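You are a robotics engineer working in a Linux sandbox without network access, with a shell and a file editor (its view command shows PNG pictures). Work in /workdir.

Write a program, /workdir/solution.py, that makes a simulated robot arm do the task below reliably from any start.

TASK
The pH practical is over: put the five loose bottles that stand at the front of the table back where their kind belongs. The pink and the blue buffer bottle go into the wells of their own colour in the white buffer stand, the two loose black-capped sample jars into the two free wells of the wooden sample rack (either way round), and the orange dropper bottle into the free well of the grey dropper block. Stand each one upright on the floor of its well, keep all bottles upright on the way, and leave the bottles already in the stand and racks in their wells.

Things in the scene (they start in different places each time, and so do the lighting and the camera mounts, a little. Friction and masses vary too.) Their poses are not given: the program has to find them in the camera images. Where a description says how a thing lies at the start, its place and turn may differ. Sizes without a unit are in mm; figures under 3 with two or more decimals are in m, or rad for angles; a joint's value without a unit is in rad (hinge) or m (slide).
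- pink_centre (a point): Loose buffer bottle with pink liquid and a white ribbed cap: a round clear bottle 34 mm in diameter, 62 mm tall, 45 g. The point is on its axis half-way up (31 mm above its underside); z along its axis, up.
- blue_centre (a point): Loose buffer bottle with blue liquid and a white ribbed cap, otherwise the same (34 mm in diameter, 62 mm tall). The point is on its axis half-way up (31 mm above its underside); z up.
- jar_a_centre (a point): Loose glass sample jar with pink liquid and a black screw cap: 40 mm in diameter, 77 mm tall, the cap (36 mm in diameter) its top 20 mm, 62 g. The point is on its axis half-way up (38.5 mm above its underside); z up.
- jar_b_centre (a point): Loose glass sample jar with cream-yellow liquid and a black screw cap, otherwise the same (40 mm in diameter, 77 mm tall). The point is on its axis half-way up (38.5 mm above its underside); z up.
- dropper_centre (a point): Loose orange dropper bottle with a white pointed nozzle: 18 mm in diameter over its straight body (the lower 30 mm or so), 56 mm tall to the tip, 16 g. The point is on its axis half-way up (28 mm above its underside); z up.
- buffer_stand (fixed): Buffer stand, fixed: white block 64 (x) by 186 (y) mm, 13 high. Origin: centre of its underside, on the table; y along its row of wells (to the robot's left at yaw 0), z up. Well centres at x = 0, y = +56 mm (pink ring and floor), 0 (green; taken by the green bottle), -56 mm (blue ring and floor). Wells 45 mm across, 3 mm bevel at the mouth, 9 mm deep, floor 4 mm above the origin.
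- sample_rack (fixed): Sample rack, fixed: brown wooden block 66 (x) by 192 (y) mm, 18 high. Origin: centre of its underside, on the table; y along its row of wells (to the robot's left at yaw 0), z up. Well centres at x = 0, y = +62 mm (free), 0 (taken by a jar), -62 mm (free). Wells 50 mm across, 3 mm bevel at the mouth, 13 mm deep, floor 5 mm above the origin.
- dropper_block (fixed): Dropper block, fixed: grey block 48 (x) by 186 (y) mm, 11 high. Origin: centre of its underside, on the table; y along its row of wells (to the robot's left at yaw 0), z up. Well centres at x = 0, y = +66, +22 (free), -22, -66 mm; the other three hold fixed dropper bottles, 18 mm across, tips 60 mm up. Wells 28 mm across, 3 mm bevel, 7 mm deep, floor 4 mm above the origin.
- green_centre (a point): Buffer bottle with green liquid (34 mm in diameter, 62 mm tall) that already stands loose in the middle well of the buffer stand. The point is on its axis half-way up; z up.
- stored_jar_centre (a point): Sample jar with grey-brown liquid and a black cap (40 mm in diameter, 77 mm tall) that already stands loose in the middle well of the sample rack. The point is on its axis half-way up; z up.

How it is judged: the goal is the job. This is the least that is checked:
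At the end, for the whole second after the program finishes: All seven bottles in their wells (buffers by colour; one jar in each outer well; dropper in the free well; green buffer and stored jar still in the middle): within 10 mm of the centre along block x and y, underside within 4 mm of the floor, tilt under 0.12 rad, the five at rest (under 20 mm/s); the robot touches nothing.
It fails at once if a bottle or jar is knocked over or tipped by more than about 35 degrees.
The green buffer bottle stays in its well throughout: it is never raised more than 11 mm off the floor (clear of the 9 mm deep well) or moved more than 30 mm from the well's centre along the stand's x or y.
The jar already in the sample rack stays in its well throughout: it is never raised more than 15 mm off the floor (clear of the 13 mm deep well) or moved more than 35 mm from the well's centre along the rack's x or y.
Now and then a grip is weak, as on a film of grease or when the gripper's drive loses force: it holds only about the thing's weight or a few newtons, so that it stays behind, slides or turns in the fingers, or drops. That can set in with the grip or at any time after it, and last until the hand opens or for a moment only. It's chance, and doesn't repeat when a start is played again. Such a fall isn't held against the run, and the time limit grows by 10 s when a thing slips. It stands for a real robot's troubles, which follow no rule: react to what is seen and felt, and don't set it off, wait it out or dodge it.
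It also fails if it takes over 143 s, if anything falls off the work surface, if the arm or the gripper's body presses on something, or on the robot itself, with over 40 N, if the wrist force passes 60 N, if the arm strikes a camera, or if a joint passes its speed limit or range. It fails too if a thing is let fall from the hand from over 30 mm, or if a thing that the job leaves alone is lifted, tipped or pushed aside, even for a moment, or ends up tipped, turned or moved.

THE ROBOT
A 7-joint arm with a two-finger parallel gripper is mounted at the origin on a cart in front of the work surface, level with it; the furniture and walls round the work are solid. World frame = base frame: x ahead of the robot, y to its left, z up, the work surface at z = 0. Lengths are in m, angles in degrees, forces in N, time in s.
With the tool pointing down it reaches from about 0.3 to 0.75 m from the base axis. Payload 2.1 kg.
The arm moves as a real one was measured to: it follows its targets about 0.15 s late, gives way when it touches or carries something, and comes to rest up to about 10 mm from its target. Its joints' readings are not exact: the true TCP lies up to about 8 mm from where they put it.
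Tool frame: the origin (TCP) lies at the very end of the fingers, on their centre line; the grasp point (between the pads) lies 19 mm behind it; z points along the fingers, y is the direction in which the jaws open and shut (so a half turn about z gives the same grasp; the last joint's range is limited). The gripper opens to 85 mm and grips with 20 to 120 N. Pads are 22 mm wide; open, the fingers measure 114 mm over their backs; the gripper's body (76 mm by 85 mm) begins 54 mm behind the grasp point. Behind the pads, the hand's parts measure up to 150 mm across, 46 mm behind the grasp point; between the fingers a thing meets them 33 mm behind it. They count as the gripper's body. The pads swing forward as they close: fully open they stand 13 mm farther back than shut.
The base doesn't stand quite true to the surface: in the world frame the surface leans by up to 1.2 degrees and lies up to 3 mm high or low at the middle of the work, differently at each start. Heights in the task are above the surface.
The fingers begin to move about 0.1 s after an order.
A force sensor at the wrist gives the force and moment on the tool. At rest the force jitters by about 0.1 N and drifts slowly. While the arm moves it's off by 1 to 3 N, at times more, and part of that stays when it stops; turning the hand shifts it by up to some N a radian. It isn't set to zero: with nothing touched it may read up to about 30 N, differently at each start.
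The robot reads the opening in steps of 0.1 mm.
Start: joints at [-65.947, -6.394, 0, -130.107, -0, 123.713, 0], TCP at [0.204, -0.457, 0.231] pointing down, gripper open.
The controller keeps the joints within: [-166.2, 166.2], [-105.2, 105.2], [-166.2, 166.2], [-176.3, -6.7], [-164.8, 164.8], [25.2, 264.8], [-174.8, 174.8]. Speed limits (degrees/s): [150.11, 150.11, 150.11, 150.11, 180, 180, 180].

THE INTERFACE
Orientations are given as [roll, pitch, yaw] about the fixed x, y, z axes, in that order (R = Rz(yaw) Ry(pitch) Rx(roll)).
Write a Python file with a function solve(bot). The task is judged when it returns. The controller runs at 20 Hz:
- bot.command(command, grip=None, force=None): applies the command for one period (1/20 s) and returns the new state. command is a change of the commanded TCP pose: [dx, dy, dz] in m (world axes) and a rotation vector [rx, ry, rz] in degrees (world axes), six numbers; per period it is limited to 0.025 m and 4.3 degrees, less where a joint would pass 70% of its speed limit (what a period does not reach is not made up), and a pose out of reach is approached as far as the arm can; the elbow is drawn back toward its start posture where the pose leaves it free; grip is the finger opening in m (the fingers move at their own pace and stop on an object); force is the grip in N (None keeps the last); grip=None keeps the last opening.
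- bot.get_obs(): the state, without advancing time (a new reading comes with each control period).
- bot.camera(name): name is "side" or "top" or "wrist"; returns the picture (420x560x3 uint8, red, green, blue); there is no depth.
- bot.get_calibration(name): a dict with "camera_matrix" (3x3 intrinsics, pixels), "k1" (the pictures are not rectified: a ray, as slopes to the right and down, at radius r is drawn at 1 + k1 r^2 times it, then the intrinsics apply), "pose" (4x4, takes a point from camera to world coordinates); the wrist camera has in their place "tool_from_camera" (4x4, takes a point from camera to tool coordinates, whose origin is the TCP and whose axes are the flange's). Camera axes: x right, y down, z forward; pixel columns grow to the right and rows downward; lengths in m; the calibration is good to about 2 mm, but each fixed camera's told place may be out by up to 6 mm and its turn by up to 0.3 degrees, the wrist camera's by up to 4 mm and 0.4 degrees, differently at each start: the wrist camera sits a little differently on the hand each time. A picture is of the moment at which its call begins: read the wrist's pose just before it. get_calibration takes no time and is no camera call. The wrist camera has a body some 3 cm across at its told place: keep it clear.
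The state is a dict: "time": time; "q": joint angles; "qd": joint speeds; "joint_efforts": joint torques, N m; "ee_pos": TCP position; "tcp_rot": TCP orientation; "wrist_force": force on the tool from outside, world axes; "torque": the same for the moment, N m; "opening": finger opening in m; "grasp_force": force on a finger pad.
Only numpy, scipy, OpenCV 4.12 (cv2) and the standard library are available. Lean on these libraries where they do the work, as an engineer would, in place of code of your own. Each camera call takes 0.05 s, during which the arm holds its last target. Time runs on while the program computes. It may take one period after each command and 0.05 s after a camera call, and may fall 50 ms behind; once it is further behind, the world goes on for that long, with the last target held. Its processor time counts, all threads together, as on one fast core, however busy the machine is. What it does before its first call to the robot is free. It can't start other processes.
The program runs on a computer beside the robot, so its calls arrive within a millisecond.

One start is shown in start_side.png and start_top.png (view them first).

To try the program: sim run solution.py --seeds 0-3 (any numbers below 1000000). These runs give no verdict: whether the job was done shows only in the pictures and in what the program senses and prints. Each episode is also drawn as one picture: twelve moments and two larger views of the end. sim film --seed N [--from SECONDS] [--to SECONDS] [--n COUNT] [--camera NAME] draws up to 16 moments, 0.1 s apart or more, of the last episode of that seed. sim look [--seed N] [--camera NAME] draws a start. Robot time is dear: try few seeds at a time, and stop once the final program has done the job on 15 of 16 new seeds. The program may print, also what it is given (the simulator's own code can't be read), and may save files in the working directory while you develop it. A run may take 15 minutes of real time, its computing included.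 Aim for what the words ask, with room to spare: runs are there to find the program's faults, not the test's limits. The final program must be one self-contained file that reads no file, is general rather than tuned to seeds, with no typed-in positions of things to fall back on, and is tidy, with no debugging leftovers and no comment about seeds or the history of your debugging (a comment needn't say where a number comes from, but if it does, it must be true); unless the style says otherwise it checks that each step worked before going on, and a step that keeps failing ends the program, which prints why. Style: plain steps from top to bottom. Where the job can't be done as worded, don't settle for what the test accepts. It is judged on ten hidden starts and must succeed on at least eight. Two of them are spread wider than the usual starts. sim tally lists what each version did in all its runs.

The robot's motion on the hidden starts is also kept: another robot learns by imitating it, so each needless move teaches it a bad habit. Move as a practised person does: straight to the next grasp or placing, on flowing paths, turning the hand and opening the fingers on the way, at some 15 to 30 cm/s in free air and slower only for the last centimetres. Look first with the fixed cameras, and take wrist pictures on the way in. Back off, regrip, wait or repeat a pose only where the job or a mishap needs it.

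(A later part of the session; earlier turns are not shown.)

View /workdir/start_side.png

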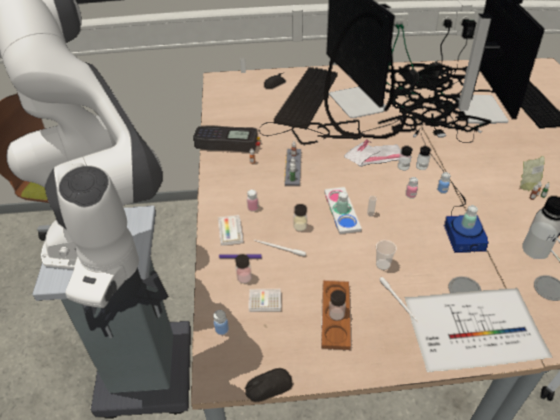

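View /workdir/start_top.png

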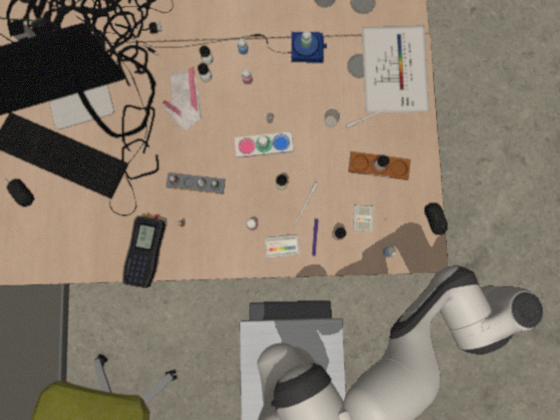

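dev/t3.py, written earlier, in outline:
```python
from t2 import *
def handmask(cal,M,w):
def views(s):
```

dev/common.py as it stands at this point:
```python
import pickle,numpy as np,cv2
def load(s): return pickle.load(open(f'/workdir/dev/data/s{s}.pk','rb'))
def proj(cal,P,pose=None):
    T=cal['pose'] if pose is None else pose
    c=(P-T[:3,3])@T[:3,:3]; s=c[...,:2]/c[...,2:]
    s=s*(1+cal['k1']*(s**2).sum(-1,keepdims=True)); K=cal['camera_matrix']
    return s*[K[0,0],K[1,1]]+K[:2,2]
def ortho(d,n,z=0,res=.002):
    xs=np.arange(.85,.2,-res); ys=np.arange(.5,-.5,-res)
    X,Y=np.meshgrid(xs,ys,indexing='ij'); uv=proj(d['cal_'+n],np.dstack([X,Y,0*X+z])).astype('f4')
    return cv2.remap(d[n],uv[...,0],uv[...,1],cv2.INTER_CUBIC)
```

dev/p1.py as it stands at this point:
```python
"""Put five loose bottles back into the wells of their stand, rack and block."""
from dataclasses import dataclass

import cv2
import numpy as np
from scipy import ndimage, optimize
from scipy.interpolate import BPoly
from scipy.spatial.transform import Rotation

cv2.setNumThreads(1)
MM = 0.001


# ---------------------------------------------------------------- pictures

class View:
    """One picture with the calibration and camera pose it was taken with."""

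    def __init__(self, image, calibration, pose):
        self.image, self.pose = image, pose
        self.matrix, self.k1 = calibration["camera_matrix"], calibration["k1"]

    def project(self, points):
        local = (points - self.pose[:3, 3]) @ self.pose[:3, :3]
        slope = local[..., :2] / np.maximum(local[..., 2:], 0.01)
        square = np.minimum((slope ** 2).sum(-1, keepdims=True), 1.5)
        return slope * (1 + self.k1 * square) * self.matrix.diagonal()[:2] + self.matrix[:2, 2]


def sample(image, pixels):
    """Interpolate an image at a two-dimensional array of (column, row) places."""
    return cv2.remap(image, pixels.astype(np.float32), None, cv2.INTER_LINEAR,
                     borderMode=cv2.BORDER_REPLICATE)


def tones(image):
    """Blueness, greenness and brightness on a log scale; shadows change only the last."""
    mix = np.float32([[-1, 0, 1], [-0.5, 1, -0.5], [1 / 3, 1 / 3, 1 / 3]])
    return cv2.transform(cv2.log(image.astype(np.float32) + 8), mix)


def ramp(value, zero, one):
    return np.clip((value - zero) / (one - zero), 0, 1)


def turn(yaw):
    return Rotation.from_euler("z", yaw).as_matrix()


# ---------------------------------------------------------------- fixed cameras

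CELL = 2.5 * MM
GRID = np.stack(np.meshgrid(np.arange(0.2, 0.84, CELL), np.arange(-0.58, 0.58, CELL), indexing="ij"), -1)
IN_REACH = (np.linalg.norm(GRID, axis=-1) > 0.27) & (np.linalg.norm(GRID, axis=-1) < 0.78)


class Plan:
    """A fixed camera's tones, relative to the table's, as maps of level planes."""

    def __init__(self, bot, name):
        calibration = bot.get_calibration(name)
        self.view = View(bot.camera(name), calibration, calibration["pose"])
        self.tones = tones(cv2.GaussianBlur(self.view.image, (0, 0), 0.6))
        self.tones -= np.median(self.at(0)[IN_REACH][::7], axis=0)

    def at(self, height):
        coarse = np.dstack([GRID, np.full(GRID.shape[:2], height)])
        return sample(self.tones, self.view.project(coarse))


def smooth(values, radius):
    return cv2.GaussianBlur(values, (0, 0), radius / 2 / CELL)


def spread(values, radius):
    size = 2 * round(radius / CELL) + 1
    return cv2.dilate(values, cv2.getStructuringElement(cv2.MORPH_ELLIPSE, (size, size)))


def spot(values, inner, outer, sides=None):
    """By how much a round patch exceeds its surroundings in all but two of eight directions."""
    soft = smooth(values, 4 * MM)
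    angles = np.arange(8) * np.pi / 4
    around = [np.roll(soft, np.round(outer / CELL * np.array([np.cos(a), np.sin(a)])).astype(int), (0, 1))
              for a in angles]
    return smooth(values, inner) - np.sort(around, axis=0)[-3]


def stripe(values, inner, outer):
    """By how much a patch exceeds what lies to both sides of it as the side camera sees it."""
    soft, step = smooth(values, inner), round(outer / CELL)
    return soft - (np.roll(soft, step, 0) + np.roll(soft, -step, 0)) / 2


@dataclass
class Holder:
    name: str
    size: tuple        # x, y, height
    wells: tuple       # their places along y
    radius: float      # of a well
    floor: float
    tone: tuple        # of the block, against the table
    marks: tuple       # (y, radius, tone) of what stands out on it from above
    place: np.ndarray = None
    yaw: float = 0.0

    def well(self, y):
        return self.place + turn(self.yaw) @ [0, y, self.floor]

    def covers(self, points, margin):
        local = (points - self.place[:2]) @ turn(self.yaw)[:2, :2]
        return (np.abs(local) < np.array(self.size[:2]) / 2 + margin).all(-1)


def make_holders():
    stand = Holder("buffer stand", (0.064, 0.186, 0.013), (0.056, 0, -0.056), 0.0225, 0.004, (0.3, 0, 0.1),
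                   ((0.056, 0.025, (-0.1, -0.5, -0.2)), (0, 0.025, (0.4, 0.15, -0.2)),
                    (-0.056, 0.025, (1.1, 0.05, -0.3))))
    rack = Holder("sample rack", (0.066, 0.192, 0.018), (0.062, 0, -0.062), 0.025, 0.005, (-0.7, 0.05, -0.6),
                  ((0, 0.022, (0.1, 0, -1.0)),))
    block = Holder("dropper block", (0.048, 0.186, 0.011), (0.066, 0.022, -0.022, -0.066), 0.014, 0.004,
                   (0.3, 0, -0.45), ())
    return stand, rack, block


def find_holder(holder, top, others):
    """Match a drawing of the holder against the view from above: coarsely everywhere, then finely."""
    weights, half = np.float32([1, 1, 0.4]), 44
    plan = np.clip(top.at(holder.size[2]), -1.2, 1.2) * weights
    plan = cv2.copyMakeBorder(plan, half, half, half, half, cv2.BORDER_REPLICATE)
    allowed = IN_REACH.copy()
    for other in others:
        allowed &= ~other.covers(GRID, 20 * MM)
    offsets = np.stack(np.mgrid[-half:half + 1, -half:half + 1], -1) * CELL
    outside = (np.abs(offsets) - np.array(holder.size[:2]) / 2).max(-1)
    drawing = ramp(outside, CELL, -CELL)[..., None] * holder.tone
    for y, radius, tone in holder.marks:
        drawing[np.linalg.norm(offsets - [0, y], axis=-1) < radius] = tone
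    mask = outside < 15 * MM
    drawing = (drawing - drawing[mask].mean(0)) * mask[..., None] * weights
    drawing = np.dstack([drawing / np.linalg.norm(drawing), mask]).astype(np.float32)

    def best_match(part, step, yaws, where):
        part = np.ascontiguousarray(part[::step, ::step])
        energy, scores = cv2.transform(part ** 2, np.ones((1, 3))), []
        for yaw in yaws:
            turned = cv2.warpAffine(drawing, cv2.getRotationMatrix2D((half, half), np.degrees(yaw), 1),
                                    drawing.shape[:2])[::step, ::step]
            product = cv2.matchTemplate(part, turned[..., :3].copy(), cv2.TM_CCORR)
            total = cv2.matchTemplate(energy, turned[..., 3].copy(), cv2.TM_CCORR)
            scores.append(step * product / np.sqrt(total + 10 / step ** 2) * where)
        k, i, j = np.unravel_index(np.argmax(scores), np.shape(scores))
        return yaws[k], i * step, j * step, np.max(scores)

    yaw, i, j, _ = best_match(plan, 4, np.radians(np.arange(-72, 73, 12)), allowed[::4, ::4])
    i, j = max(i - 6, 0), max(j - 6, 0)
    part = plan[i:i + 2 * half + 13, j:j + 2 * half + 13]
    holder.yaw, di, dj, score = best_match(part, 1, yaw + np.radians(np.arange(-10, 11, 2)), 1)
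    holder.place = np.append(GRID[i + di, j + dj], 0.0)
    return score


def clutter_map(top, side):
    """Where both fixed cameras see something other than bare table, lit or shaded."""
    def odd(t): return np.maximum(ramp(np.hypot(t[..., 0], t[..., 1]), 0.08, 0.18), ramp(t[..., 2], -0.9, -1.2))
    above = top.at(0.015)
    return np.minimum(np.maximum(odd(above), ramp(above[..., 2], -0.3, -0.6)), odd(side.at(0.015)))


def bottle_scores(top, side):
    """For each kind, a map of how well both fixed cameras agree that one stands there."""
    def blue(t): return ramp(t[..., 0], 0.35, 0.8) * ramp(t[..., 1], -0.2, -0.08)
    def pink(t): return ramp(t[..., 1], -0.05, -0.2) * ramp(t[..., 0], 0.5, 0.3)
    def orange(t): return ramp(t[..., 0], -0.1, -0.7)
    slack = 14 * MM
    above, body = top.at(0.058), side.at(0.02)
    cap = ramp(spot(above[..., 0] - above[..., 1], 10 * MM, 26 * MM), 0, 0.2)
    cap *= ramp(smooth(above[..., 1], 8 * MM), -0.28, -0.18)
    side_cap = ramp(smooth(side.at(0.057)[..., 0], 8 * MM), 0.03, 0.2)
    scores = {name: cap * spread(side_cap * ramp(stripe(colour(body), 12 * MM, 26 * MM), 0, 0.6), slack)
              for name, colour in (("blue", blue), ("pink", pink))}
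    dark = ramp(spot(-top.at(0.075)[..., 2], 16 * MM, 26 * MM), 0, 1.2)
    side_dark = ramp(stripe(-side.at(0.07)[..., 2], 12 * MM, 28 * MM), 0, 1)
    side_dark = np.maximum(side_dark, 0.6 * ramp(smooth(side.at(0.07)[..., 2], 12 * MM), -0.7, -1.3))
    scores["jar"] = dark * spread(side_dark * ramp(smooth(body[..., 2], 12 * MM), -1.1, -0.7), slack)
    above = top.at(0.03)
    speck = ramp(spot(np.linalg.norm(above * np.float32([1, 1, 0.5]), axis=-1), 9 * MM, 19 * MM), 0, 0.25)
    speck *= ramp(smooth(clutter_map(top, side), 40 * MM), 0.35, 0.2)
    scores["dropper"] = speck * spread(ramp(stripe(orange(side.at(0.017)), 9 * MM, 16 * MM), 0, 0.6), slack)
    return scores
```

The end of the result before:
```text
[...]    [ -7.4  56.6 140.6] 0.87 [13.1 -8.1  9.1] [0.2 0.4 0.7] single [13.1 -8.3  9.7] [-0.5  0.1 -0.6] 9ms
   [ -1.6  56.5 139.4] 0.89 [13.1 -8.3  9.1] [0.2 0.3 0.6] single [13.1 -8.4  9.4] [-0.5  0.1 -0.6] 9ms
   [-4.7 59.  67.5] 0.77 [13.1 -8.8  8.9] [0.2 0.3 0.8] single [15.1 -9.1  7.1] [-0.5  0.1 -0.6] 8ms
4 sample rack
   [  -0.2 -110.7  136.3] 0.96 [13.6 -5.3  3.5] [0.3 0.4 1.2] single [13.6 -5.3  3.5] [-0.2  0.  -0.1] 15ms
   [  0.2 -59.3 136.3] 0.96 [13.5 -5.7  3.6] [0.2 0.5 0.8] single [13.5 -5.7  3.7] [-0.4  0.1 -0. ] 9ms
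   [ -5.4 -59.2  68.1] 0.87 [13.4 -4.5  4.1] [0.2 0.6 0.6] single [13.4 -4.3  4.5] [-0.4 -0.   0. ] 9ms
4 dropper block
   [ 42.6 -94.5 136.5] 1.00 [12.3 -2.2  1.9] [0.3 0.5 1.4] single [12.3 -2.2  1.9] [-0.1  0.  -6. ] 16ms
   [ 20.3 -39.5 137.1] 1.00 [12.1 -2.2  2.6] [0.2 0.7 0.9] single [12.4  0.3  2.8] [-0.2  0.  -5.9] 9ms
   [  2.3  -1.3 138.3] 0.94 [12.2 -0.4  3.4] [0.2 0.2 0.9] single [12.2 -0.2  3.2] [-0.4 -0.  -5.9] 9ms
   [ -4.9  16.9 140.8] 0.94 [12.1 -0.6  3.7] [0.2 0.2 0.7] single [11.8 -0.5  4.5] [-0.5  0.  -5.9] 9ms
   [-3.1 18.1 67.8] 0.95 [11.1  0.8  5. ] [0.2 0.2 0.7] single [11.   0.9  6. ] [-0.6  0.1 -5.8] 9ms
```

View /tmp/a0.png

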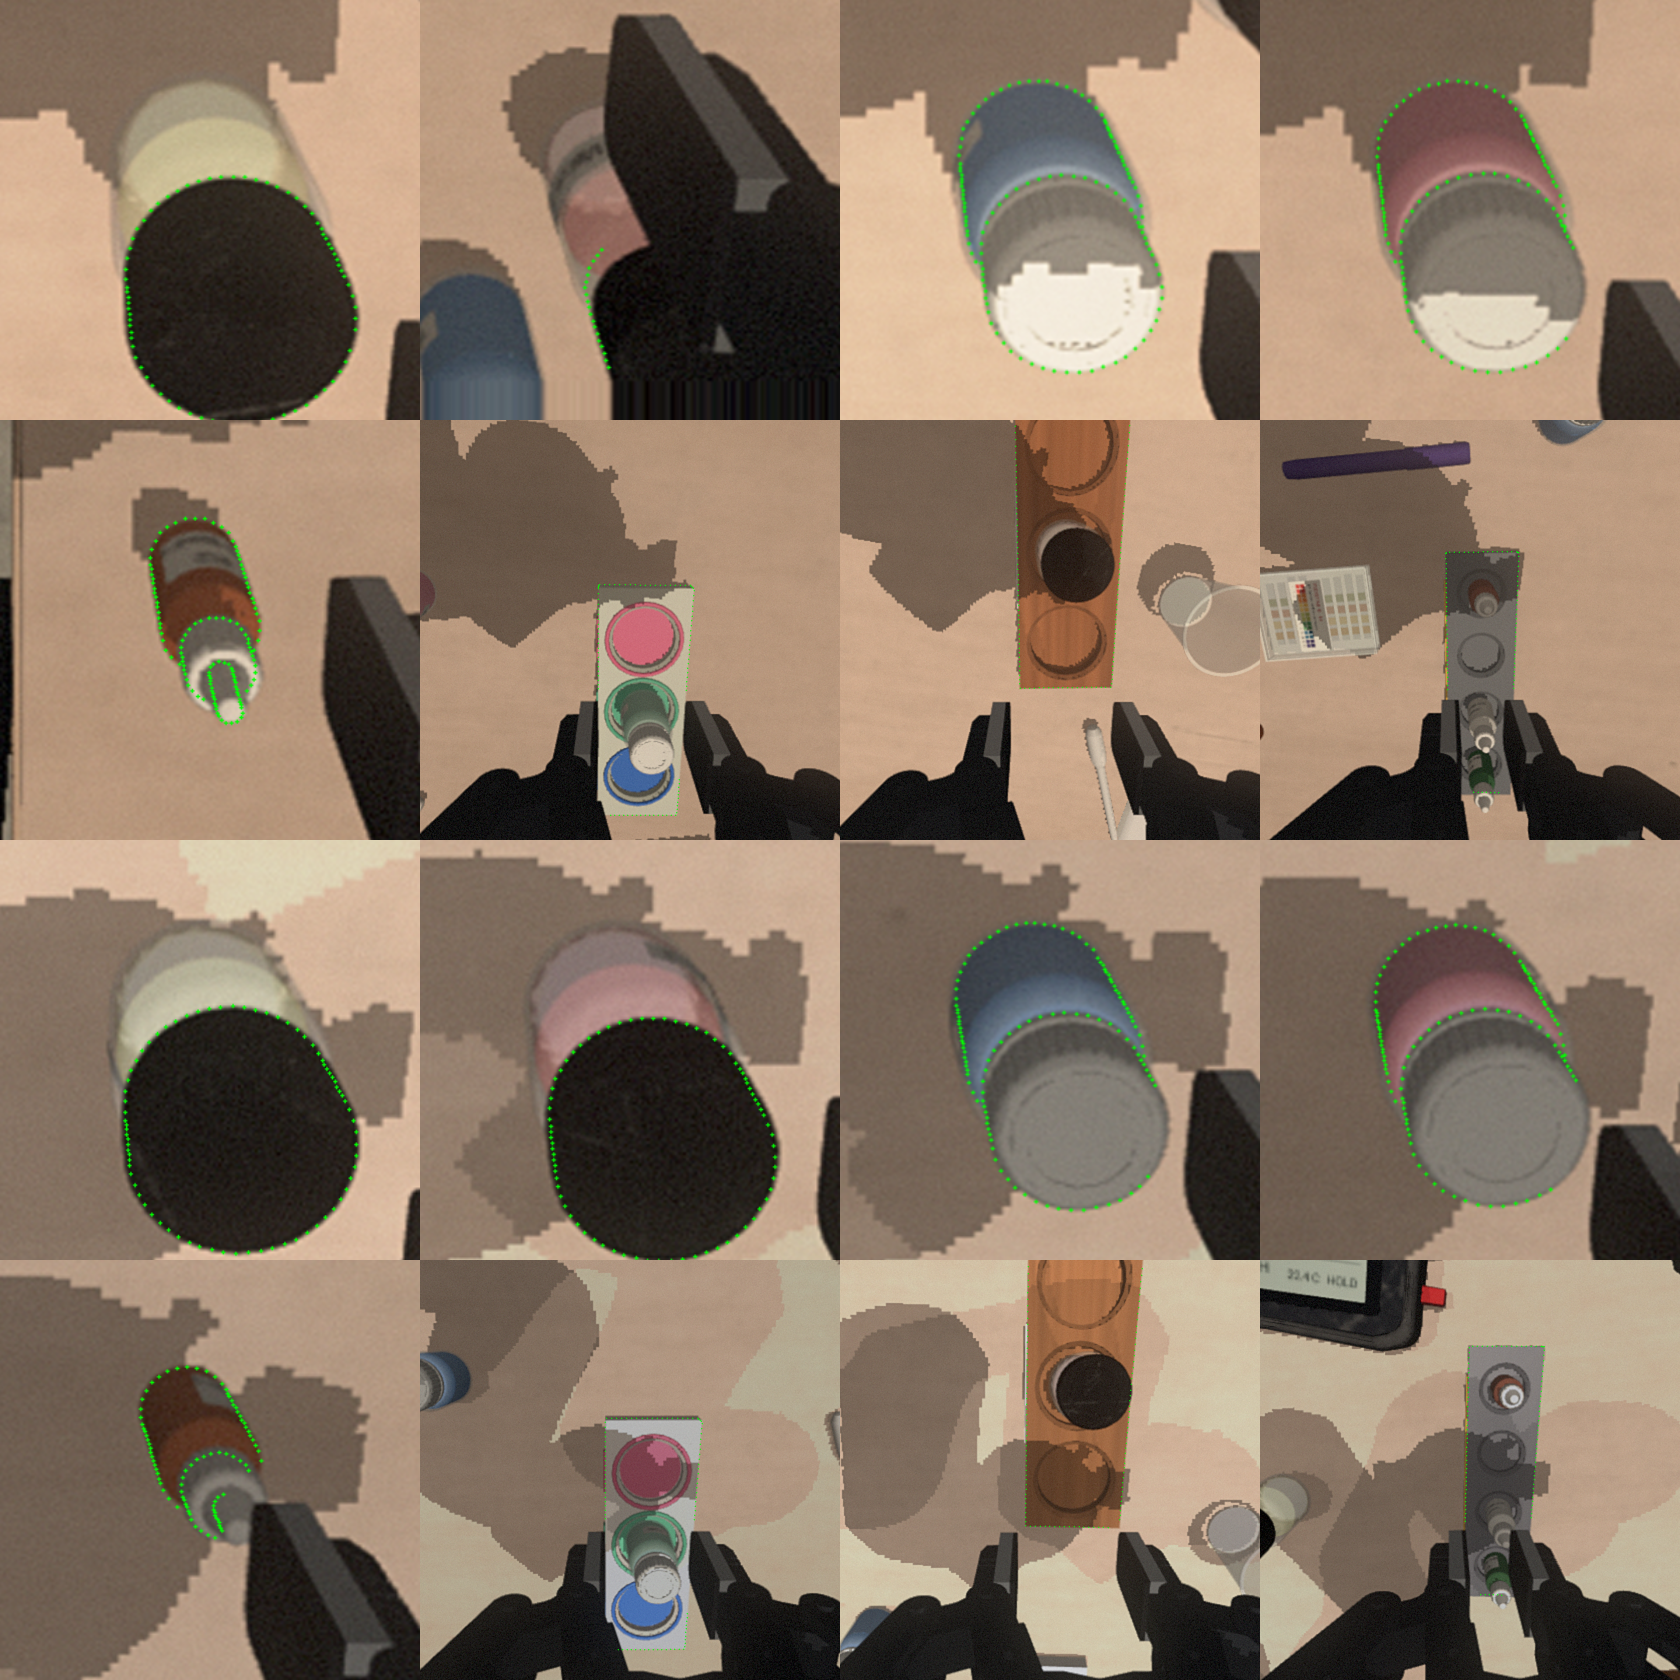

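```bash
cd /workdir/dev; cat > t4.py <<'E'
from t3 import *
D={s:views(s) for s in (1,4)}
np.set_printoptions(precision=2)
def data(k):
    out=[]
    for s,(d,V) in D.items():
        for kk,p in d['B']:
            if kk!=k: continue
            t=Track(model(k,PR[k]),[*p,0],0,[.008,.008,.006],[.7,.7,0]); vs=[]
            for tag,o,v,h in V:
                if tag.startswith(k) and 'up' not in tag and np.linalg.norm(o['ee_pos'][:2]-p)<.11:
                    t.update(v,h); vs.append((v,h,tones(cv2.GaussianBlur(v.image,(0,0),.8)),t.place.copy()))
            out.append((s,t,vs))
    return out
dd=data('dropper'); Z={1:-.001,4:.003}
def m(p): return [(disc(p[0]),p[1],p[2],ORANGE),(disc(p[3]),p[4],p[5],WHITE)]
def cost(x):
    p=x[:6]*1e-3; tot=0;n=0
    for s,t0,vs in dd:
        for v,h,pic,pl in vs:
            e=v.pose[:3,3]; pl=e+(pl-e)*(Z[s]-e[2])/(pl[2]-e[2])
            t=Track(m(p),pl,0,[.001,.001,.0001],[0,0,0]); t.update(v,h)
            P,N,C=t.outline(v,h); u=t.pixels(v,P)
            g=((sample(pic,(u-N)[:,None])-sample(pic,(u+N)[:,None]))[:,0]*C).sum(-1); tot+=np.tanh(g/.25).mean(); n+=1
    return -tot/n
x0=np.array([9,0,30,6.5,37,46.])
r=optimize.minimize(cost,x0,method='Nelder-Mead',options=dict(maxfev=160,initial_simplex=np.vstack([x0,x0+np.diag([.3,1,2,.4,2,2])])))
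print(r.x,r.fun,cost(x0))
E
python3 t4.py
cat > id.py <<'E'
import pickle,numpy as np
from scipy.spatial.transform import Rotation as R
from scipy.optimize import least_squares
np.set_printoptions(precision=3,suppress=True,linewidth=200)
DH=[(0,.333,0),(0,0,-90),(0,.316,90),(.0825,0,90),(-.0825,.384,-90),(0,0,90),(.088,0,90)]
def fk(q,tl=0):
    T=np.eye(4);A=[]
    for (a,d,al),t in zip(DH,np.radians(q)):
        M=np.eye(4);M[:3,:3]=R.from_euler('XZ',[np.radians(al),t]).as_matrix();M[:3,3]=[a,-np.sin(np.radians(al))*d,np.cos(np.radians(al))*d];T=T@M;A.append(T)
    p=T[:3,3]+T[:3,2]*tl
    return p,np.array([np.r_[np.cross(a[:3,2],p-a[:3,3]),a[:3,2]] for a in A]).T
for s in (1,4):
    L=pickle.load(open(f'data/tour{s}.pk','rb'))['log']; o=L[0][1]; tl=fk(o['q'])[0][2]-o['ee_pos'][2]; print(tl)
    X=[];Y=[]
    for c,o in L:
        p,J=fk(o['q'],tl); e=np.r_[c[:3]-o['ee_pos'],(R.from_euler('xyz',[180,0,c[3]],degrees=True)*R.from_euler('xyz',o['tcp_rot'],degrees=True).inv()).as_rotvec()]
        qd=np.radians(o['qd']); W=np.diag([1,1,1,.3,.3,.3])
        X.append(W@np.c_[J*qd,J*np.tanh(qd/.01),J]);Y.append(W@e)
    X=np.vstack(X);Y=np.hstack(Y);b=np.linalg.lstsq(X,Y,rcond=1e-4)[0];print(b[:7],np.degrees(b[7:14]),np.degrees(b[14:]),(Y-X@b).reshape(-1,6).std(0)*1e3)
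E
python3 id.py
```

```text
[ 9.09  0.43 30.26  6.79 35.93 46.06] -0.6246926666641821 -0.6011652227894426
0.28039998838768154
[0.125 0.172 0.135 0.18  0.123 0.211 0.166] [ 0.109  0.127  0.164 -0.01   1.023  0.932  0.888] [-0.103 -0.225  0.168 -0.082  0.037  0.246  0.024] [4.829 3.142 5.015 3.012 3.932 2.962]
0.28039999068743104
[0.111 0.158 0.14  0.166 0.192 0.207 0.168] [0.241 0.249 0.168 0.084 0.677 0.947 0.587] [ 0.765 -0.299 -0.678 -0.204 -0.168  0.379  0.584] [4.473 3.529 4.785 2.862 3.916 1.801]
```

```bash
cd /workdir/dev; python3 -c "
from common import *
d=load(0)
cv2.imwrite('/tmp/a0.png',np.hstack([cv2.resize(d['top'][:220,:220],None,fx=4,fy=4,interpolation=2),cv2.resize(d['side'][:220,260:480],None,fx=4,fy=4,interpolation=2)])[...,::-1])"
```

View /tmp/a0.png

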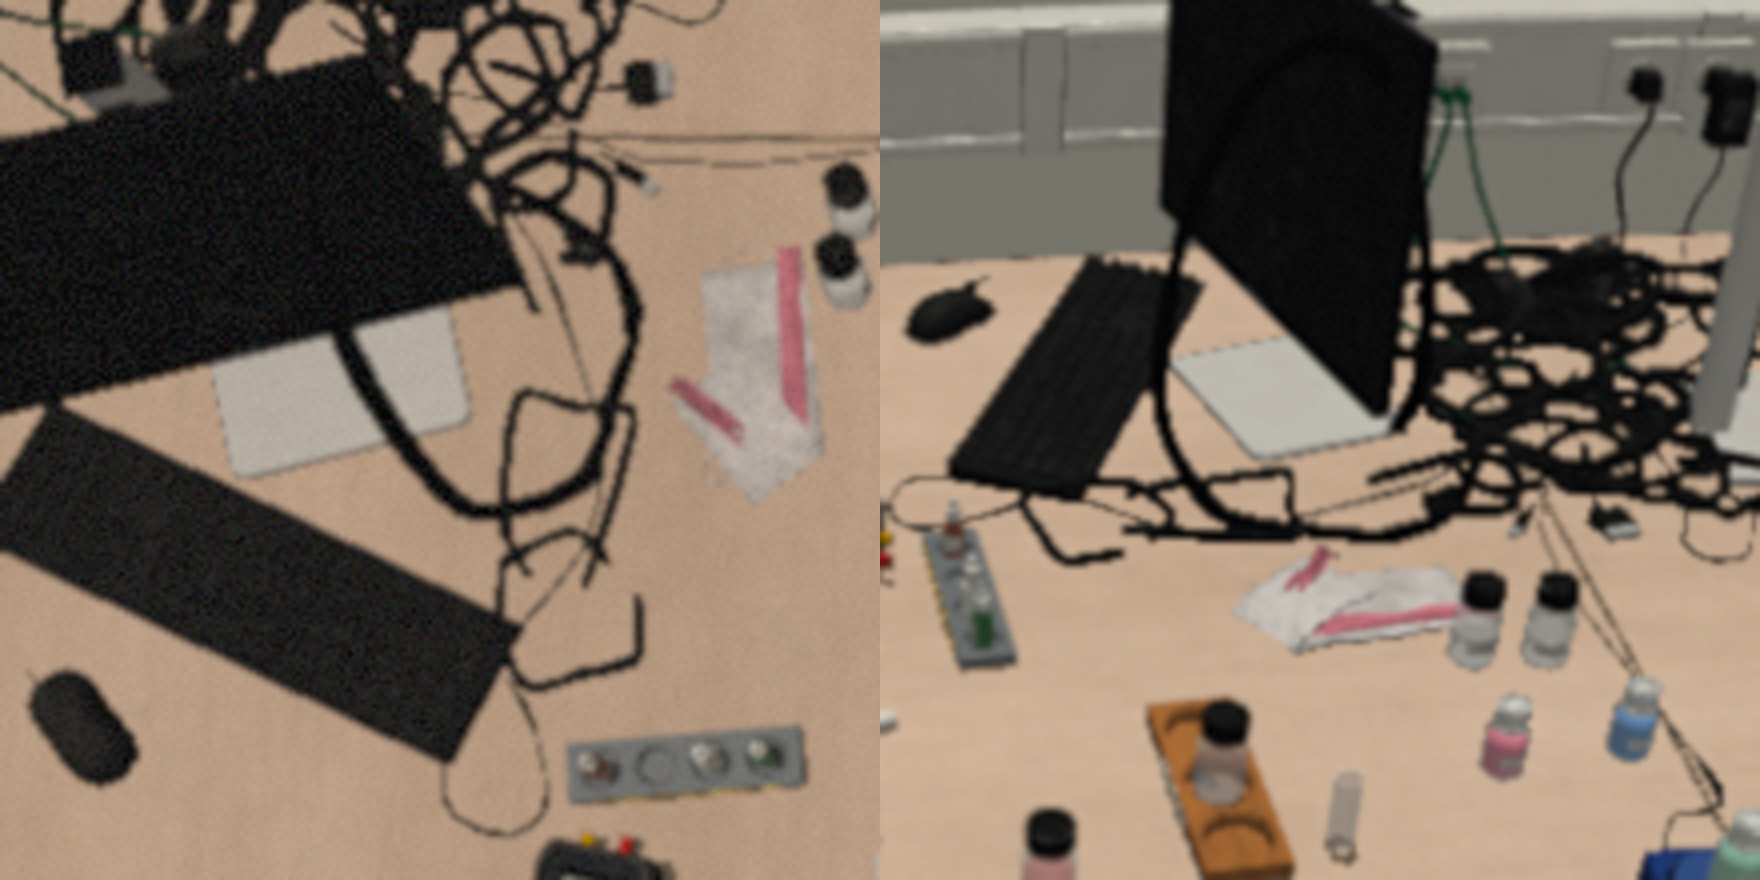

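```bash
cd /workdir/dev; python3 - <<'E'
s=open('p1.py').read()
s=s.replace("from scipy import ndimage, optimize\nfrom scipy.interpolate import BPoly\n","").replace("from dataclasses import dataclass\n","import itertools\nfrom dataclasses import dataclass\n")
open('p1.py','w').write(s)
E
cat > p3.py <<'E'


@dataclass(frozen=True, eq=False)
class Kind:
    diameter: float
    height: float
    grip_height: float   # of the fingertips above the underside
    parts: list


def buffer_kind(liquid):
    return Kind(0.034, 0.062, 0.022, [(disc(0.016), 0.001, 0.036, liquid), (disc(0.014), 0.046, 0.062, WHITE)])


KINDS = {
    "jar": Kind(0.040, 0.077, 0.035, [(disc(0.0192), 0.001, 0.03, GLASS), (disc(0.0177), 0.057, 0.077, BLACK)]),
    "blue": buffer_kind(BLUE),
    "pink": buffer_kind(PINK),
    "dropper": Kind(0.018, 0.056, 0.014, [(disc(0.0091), 0, 0.03, ORANGE), (disc(0.0068), 0.036, 0.046, WHITE)]),
}


@dataclass(eq=False)
class Bottle:
    name: str
    place: np.ndarray    # of the middle of its underside

    @property
    def kind(self):
        return KINDS[self.name]


def find_bottles(top, side, holders):
    scores, free, bottles = bottle_scores(top, side), IN_REACH.copy(), []
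    for holder in holders:
        free &= ~holder.covers(GRID, 15 * MM)
    for name in ("jar", "jar", "blue", "pink", "dropper"):
        score = smooth(scores[name], 5 * MM) * free
        place = GRID[np.unravel_index(score.argmax(), score.shape)]
        free &= np.linalg.norm(GRID - place, axis=-1) > 40 * MM
        bottles.append(Bottle(name, np.append(place, 0.0)))
    return bottles


class WristCamera:
    """Takes pictures in the hand's frame: origin at the TCP, z up the fingers, y along the jaws."""

    def __init__(self, bot):
        self.bot, self.calibration = bot, bot.get_calibration("wrist")
        self.mount = np.diag([1, -1, -1, 1]) @ self.calibration["tool_from_camera"]

    def find_mount(self):
        """Correct the camera's told place by where it sees the pads of the fully open fingers."""
        view, inner = View(self.bot.camera("wrist"), self.calibration, self.mount), self.bot.get_obs()["opening"] / 2
        pads = [(rectangle(-0.0098, 0.0098, y, y + 0.007), 0.014, 0.042, BLACK) for y in (inner, -inner - 0.007)]
        track = Track(pads, [0, 0, 0], 0, [3 * MM] * 3, [0, 0, 0])
        if not track.update(view, self.mask([])):
            raise Failure("the wrist camera does not see the fingers")
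        self.mount[:3, 3] -= track.place

    def mask(self, solids):
        """Where the picture's border and the given convex solids hide the view."""
        hidden, view = np.full((420, 560), 255, np.uint8), View(None, self.calibration, self.mount)
        hidden[4:-4, 4:-4] = 0
        for corners in solids:
            cv2.fillConvexPoly(hidden, cv2.convexHull(view.project(np.array(corners)).astype(np.int32)), 255)
        return hidden

    def shoot(self):
        """Return the picture as a view of the world and of the hand, and the fingers as solids."""
        state = self.bot.get_obs()
        image = self.bot.camera("wrist")
        hand = np.eye(4)
        hand[:3, :3], hand[:3, 3] = hand_axes(state).as_matrix(), state["ee_pos"]
        finger = MM * np.array([(-11, -1, 0), (11, -1, 0), (-11, 11, 0), (12, -1, 45), (-20, 30, 30),
                                (-20, 80, 60), (20, -4, 60)]) + [0, state["opening"] / 2, 0]
        return (View(image, self.calibration, hand @ self.mount), View(image, self.calibration, self.mount),
                [finger, finger * [1, -1, 1]])


# ---------------------------------------------------------------- motion

PERIOD, LAG = 0.05, 0.16
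GRIP_FORCE = 40


class Failure(Exception):
    """A step did not work."""


def hand_axes(state):
    return Rotation.from_euler("xyz", state["tcp_rot"], degrees=True) * Rotation.from_euler("x", np.pi)


def ease(share):
    return 0.5 - 0.5 * np.cos(np.pi * np.clip(share, 0, 1))


def unease(share):
    return np.arccos(1 - 2 * np.clip(share, 0, 1)) / np.pi


class Arm:
    """Moves the hand (x, y, z, yaw) along a sum of smooth strokes, which blend where they overlap."""

    def __init__(self, bot):
        self.bot, self.state = bot, bot.get_obs()
        self.sent_place, self.sent_axes = np.array(self.state["ee_pos"]), hand_axes(self.state)
        self.goal = np.append(self.sent_place, np.radians(self.state["tcp_rot"][2]))
        self.strokes, self.trim, self.grip = [], np.zeros(6), None

    @property
    def now(self):
        return self.bot.get_obs()["time"]

    @property
    def place(self):
        return np.array(self.state["ee_pos"])

    def planned(self, time):
        return self.goal - sum((1 - ease((time - start) / duration)) * change
                               for start, duration, change in self.strokes)

    def stroke(self, duration, delay=0.0, **target):
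        goal = np.array([target.get(name, old) for name, old in zip(("x", "y", "z", "yaw"), self.goal)])
        self.strokes.append((self.now + delay, duration, goal - self.goal))
        self.goal = goal

    def halt(self, back=0.0):
        self.goal, self.strokes = self.planned(self.now - back), []

    def busy(self):
        return any(start + duration + LAG > self.now for start, duration, _ in self.strokes)

    def tick(self, steer=True):
        """Send one command; feedback on the joints' readings takes out the sag and the friction."""
        self.state, now = self.bot.get_obs(), self.now
        due, ahead = self.planned(now + PERIOD - LAG), self.planned(now + PERIOD)
        error = np.r_[due[:3] - self.place,
                      (Rotation.from_euler("z", due[3]) * hand_axes(self.state).inv()).as_rotvec()]
        limit = np.repeat([15 * MM, np.radians(3)], 3)
        error = np.clip(error, -limit, limit)
        if steer:
            self.trim = np.clip(self.trim + 4 * PERIOD * error, -limit, limit)
        push = self.trim + 0.6 * error
        step = ahead[:3] + push[:3] - self.sent_place
        spin = (Rotation.from_rotvec(push[3:]) * Rotation.from_euler("z", ahead[3]) * self.sent_axes.inv()).as_rotvec()
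        step *= min(1, 0.024 / (np.linalg.norm(step) + 1e-9))
        spin *= min(1, np.radians(4) / (np.linalg.norm(spin) + 1e-9))
        self.sent_place, self.sent_axes = self.sent_place + step, Rotation.from_rotvec(spin) * self.sent_axes
        self.state = self.bot.command([*step, *np.degrees(spin)], self.grip, GRIP_FORCE)
        self.strokes = [s for s in self.strokes if s[0] + s[1] + LAG > now]

    def wait(self, seconds, steer=True):
        for _ in range(round(seconds / PERIOD)):
            self.tick(steer)


def arch(arm, target, yaw, hang, obstacles, fall_time):
    """Start the hand up and over everything in the way; return the time at which it may start down.

    hang is how far a held thing reaches below the fingertips; obstacles are (x, y, radius, top).
    """
    start = arm.goal.copy()
    way, swing = target[:2] - start[:2], abs(yaw - start[3])
    across = max(0.3 + np.linalg.norm(way) / 0.21, 0.3 + swing / 0.8, 0.5)
    times = np.linspace(0, across, 80)
    share = ease(times / across)
    gaps = np.linalg.norm(start[:2] + share[:, None, None] * way - obstacles[:, :2], axis=-1) - obstacles[:, 2]
    needed = np.where(gaps < 0.07, obstacles[:, 3] + 0.018, 0.06).max(1) + hang
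    moved = max(np.linalg.norm(way), 0.05 * swing)
    under_way = (share * moved > 3 * MM) & ((1 - share) * moved > 3 * MM)
    peak = max(needed.max() + 0.012, start[2])
    rise_time = 0.3 + (peak - start[2]) / 0.21
    cleared = rise_time * unease((needed - start[2]) / (peak - start[2] + 1e-9))
    delay = np.max(cleared - times, where=under_way, initial=0)
    spare = fall_time * unease((peak - needed) / (peak - target[2]))
    arm.stroke(rise_time, z=peak)
    arm.stroke(across, delay, x=target[0], y=target[1], yaw=yaw)
    return arm.now + delay, arm.now + max(delay + np.max(times - spare, where=under_way, initial=0), rise_time)


# ---------------------------------------------------------------- the job

class Scene:
    """What stands where, as the fixed cameras see it and the wrist camera corrects it."""

    def __init__(self, bot):
        top, side = Plan(bot, "top"), Plan(bot, "side")
        self.holders = make_holders()
        for count, holder in enumerate(self.holders):
            if find_holder(holder, top, self.holders[:count]) < 0.25:
                raise Failure(f"the {holder.name} is not to be seen")
        self.bottles = find_bottles(top, side, self.holders)
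        self.clutter = GRID[clutter_map(top, side) > 0.6]
        self.unconfirmed = [*self.holders, *self.bottles]
        self.confirmed = 0

    def confirm(self, thing, place):
        """Take a wrist measurement; the top camera's error in it holds for all it has seen."""
        if any(thing is other for other in self.unconfirmed):
            self.unconfirmed = [other for other in self.unconfirmed if other is not thing]
            self.confirmed += 1
            shift = (place - thing.place) / self.confirmed
            self.clutter += shift[:2]
            for other in self.unconfirmed:
                other.place = other.place + shift
        thing.place = place.copy()

    def obstacles(self, but=None):
        rows = [(*b.place[:2], b.kind.diameter / 2, b.place[2] + b.kind.height) for b in self.bottles if b is not but]
        for holder, (places, radius, height) in zip(self.holders, (((0,), 0.02, 0.062), ((0,), 0.024, 0.077),
                                                                   ((0.066, -0.022, -0.066), 0.009, 0.056))):
            rows += [(*holder.well(y)[:2], radius, holder.well(y)[2] + height) for y in places]
        return np.array(rows)


def plan_jobs(scene, start):
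    """The order of (bottle, holder, well) with the least travel."""
    (stand, rack, block), (jar_a, jar_b, blue, pink, dropper) = scene.holders, scene.bottles
    others = [(blue, stand, -0.056), (pink, stand, 0.056), (dropper, block, 0.022)]
    plans = []
    for y in (0.062, -0.062):
        jobs = others + [(jar_a, rack, y), (jar_b, rack, -y)]
        legs = np.array([(bottle.place, holder.well(well)) for bottle, holder, well in jobs])
        for order in itertools.permutations(range(5)):
            stops = np.vstack([start, *legs[list(order)]])
            plans.append((np.linalg.norm(np.diff(stops, axis=0), axis=1).sum(), [jobs[i] for i in order]))
    return min(plans, key=lambda plan: plan[0])[1]


def placing_yaw(holder, well):
    """Jaws across the row of wells, as far as the last joint allows."""
    x, y, _ = holder.well(well)
    return max(holder.yaw - np.pi / 2, np.arctan2(y, x) - np.radians(165))


def picking_yaw(scene, bottle, yaw_before, yaw_after):
    """The least turn of the hand that keeps the open fingers clear of the bottle's neighbours."""
    bearing = np.arctan2(bottle.place[1], bottle.place[0])
    tall, low = scene.obstacles(but=bottle), scene.clutter - bottle.place[:2]
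    distance = np.linalg.norm(low, axis=1)
    low = low[(distance > bottle.kind.diameter / 2 + 0.015) & (distance < 0.08)]

    def cost(yaw):
        def gap(points, half_width, half_length):
            local = np.abs(points @ turn(yaw)[:2, :2]) - [half_width, bottle.kind.diameter / 2 + half_length]
            return np.linalg.norm(np.maximum(local, 0), axis=1)
        crowding = (ramp(gap(tall[:, :2] - bottle.place[:2], 0.018, 0.04) - tall[:, 2], 0.02, -0.02) ** 2).sum()
        litter = ramp(gap(low, 0.011, 0.025), 0.012, 0).sum()
        return 20 * crowding + 0.05 * litter + (yaw - yaw_before) ** 2 / 2 + (yaw - yaw_after) ** 2

    return min(bearing + np.radians(np.arange(-155, 60, 5)), key=cost)


def steer_to(arm, target):
    if np.linalg.norm(target[:2] - arm.goal[:2]) > 0.3 * MM:
        arm.stroke(0.35, x=target[0], y=target[1])


def pick(arm, camera, scene, bottle, yaw_after):
    """Go to the bottle, watching it on the way in, and grip it; return its place in the hand."""
    kind, fall_time = bottle.kind, 0.9
    track = Track(kind.parts, bottle.place, 0, [10 * MM, 10 * MM, 5 * MM], [0.7, 0.7, 0])
    yaw = picking_yaw(scene, bottle, arm.goal[3], yaw_after)
    fall_time += max(arm.goal[2] - 0.12, 0) / 0.21
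    leave, descend = arch(arm, bottle.place + [0, 0, kind.grip_height], yaw, 0, scene.obstacles(), fall_time)
    next_look, falling = 0, False
    while not falling or arm.busy():
        if arm.now > leave + LAG:
            arm.grip = kind.diameter + 0.028
        near = np.linalg.norm(arm.place[:2] - track.place[:2]) < 0.14
        if near and arm.now > max(next_look, leave) and arm.place[2] > track.place[2] + kind.height - 0.01:
            view, _, fingers = camera.shoot()
            next_look = arm.now + 0.22
            if track.update(view, camera.mask(fingers)):
                steer_to(arm, track.place)
                if falling:
                    arm.stroke(0.3, z=track.place[2] + kind.grip_height)
        if not falling and arm.now >= descend and track.fits:
            arm.stroke(fall_time, z=track.place[2] + kind.grip_height)
            falling = True
        if not falling and arm.now > descend + 2:
            raise Failure("it is not where it was expected")
        arm.tick()
    scene.confirm(bottle, track.place)
    for _ in range(20):
        if np.linalg.norm(arm.place - arm.goal[:3]) < 2 * MM:
            break
        arm.tick()
    arm.grip = 0.0
    for _ in range(20):
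        before = arm.state["opening"]
        arm.tick()
        if arm.state["opening"] < kind.diameter + 4 * MM and before - arm.state["opening"] < 0.4 * MM:
            break
    if abs(arm.state["opening"] - kind.diameter) > 3 * MM:
        raise Failure("the fingers did not close on it")
    return hand_axes(arm.state).inv().apply(track.place - arm.place) * [1, 0, 1]


def place(arm, camera, scene, bottle, held, holder, well):
    """Carry the bottle to its well, watching both on the way in, and lower it until it stands."""
    kind, fall_time, width = bottle.kind, 1.0, arm.state["opening"]
    x, y, z = holder.size
    parts = [(rectangle(-x / 2, x / 2, -y / 2, y / 2), 0, z, ORANGE if holder.tone[0] < 0 else WHITE)]
    track = Track(parts, holder.place, holder.yaw, [8 * MM, 8 * MM, 5 * MM], [0.7, 0.7, 2])
    yaw = placing_yaw(holder, well)

    def target():
        return track.place + track.axes @ [0, well, holder.floor] - turn(yaw) @ held

    leave, descend = arch(arm, target(), yaw, -held[2], scene.obstacles(but=bottle), fall_time)
    next_look, landing, forces = 0, None, []
    while True:
        if abs(arm.state["opening"] - width) > 2.5 * MM:
            raise Failure("it slipped")
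        near = np.linalg.norm(arm.place[:2] - target()[:2]) < 0.16
        if near and arm.now > max(next_look, leave) and arm.place[2] > target()[2] + 0.04:
            view, hand_view, fingers = camera.shoot()
            next_look = arm.now + 0.22
            in_hand = Track(kind.parts, held, 0, [2 * MM, 0.5 * MM, 3 * MM], [0.5, 3, 0])
            in_hand.update(hand_view, camera.mask(fingers))
            rim = disc(kind.diameter / 2 + 2 * MM)
            body = np.vstack([np.c_[rim, np.full(len(rim), level)] for level in (0, kind.height)]) + held
            if track.update(view, camera.mask([*fingers, body])):
                steer_to(arm, target())
                if landing:
                    arm.stroke(0.3, z=target()[2] + 4 * MM)
        if not landing and arm.now >= descend and track.fits:
            arm.stroke(fall_time, z=target()[2] + 4 * MM)
            landing = arm.now + fall_time
        if not landing and arm.now > descend + 2:
            raise Failure(f"the {holder.name} is not where it was expected")
        if landing and arm.now > landing - 0.2:
            if arm.goal[2] < target()[2] - 0.012:
                raise Failure("it does not meet the floor of the well")
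            arm.stroke(0.2, z=arm.goal[2] - 0.02 * PERIOD)
        arm.tick()
        forces.append(arm.state["wrist_force"][2])
        if landing and arm.place[2] < target()[2] + 0.03 and forces[-1] - np.median(forces[-10:]) > 3.5:
            break
    arm.halt(LAG)
    arm.goal[2] = arm.place[2]
    scene.confirm(holder, track.place)
    holder.yaw = np.arctan2(track.axes[1, 0], track.axes[0, 0])
    bottle.place = arm.place + hand_axes(arm.state).apply(held)
    arm.grip = kind.diameter + 0.02
    arm.wait(0.3)
    view, _, fingers = camera.shoot()
    standing = Track(kind.parts, bottle.place, 0, [3 * MM, 3 * MM, 2 * MM], [2, 2, 0])
    standing.update(view, camera.mask(fingers))
    return track, standing


def solve(bot):
    camera = WristCamera(bot)
    camera.find_mount()
    scene, arm = Scene(bot), Arm(bot)
    for bottle, holder, well in plan_jobs(scene, arm.place):
        try:
            held = pick(arm, camera, scene, bottle, placing_yaw(holder, well))
            place(arm, camera, scene, bottle, held, holder, well)
        except Failure as failure:
            print(bottle.name, failure, arm.now)
            arm.halt()
            arm.wait(1.5)
            return
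    arm.stroke(0.7, z=arm.goal[2] + 0.08)
    while arm.busy():
        arm.tick()
E
sed -i 's/^BLUE, PINK, GREEN = .*/BLUE, PINK, GLASS = (0.6, 0, 0), (-0.2, -1.2, 0), (1.2, 0, 0)/' p2.py
cat > wrap.py <<'E'


# ---- dev logging
import pickle as _pk, os as _os, time as _time
_solve=solve; _L=dict(steps=[],pics=[],fits=[],events=[])
np.set_printoptions(precision=1,suppress=True,linewidth=200)
class _Bot:
    def __init__(s,b): s.b=b
    def __getattr__(s,n): return getattr(s.b,n)
    def camera(s,n):
        o=s.b.get_obs(); im=s.b.camera(n); _L['pics'].append((n,o,im)); return im
_t=Arm.tick
def _tick(s,*a,**k):
    _t(s,*a,**k); _L['steps'].append((s.state,s.planned(s.state['time']+PERIOD-LAG),s.goal.copy(),s.trim.copy(),s.grip))
Arm.tick=_tick
_u=Track.update
def _up(s,view,hidden,*a,**k):
    b=s.place.copy(),s.axes.copy(); q=_u(s,view,hidden,*a,**k)
    _L['fits'].append(dict(pic=len(_L['pics'])-1,t=_L['pics'][-1][1]['time'],q=q,before=b,place=s.place.copy(),axes=s.axes.copy(),cov=s.covariance.copy(),parts=s.parts,pose=view.pose.copy(),hidden=hidden,id=id(s)))
    return q
Track.update=_up
def solve(bot):
    _L['cal']={n:bot.get_calibration(n) for n in ('top','side','wrist')}
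    try: _solve(_Bot(bot))
    finally:
        print('end t=%.1f'%bot.get_obs()['time'])
        for n in ('top','side'): _L['end_'+n]=bot.camera(n)
        k='%08d'%(abs(hash(_L['cal']['top']['pose'][0][3]))%10**8); print('KEY',k)
        _pk.dump(_L,open(f'/workdir/dev/data/run_{k}.pk','wb'))
E
cat > go.sh <<'E'
#!/bin/bash
cd /workdir; [ -f dev/p3.py ] && cat dev/p1.py dev/p2.py dev/p3.py > solution.py
cat solution.py dev/${2:-wrap.py} > dev/logged.py; sim run dev/logged.py --seeds $1 | tee /tmp/o.txt | grep -v KEY
python3 - <<'P'
import re,os
for s,h in re.findall(r'seed (\d+):.*?KEY (\d+)',open('/tmp/o.txt').read(),re.S):
    os.rename(f'/workdir/dev/data/run_{h}.pk',f'/workdir/dev/data/r{s}.pk')
P
E
cat > show.py <<'E'
import pickle,sys,numpy as np
from scipy.spatial.transform import Rotation as R
np.set_printoptions(precision=1,suppress=True,linewidth=220)
L=pickle.load(open(f'/workdir/dev/data/r{sys.argv[1]}.pk','rb')); a,b=map(float,sys.argv[2:4]); rows=[]
if len(sys.argv)<5:
  for o,due,goal,trim,g in L['steps']:
    r=o['tcp_rot']; rows.append((o['time'],f"{o['ee_pos']*1e3} err{(o['ee_pos']-due[:3])*1e3} togo{(goal[:3]-o['ee_pos'])*1e3} rot{np.array([r[0]%360-180,r[1],r[2]])} F{o['wrist_force']} w{o['opening']*1e3:.1f} g{o['grasp_force']:.0f}"))
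for f in L['fits']: rows.append((f['t']+.001,f"   FIT{f['pic']} n{len(f['parts'])} q{f['q']:.2f} {f['place']*1e3} d{(f['place']-f['before'][0])*1e3} sd{np.sqrt(f['cov'].diagonal()[:3])*1e3} rot{R.from_matrix(f['axes']).as_rotvec(degrees=True)}"))
for t,s in sorted(rows):
    if a<=t<=b: print('%.2f'%t,s)
E
chmod +x go.sh; ./go.sh 1; python3 show.py 1 0 12
```

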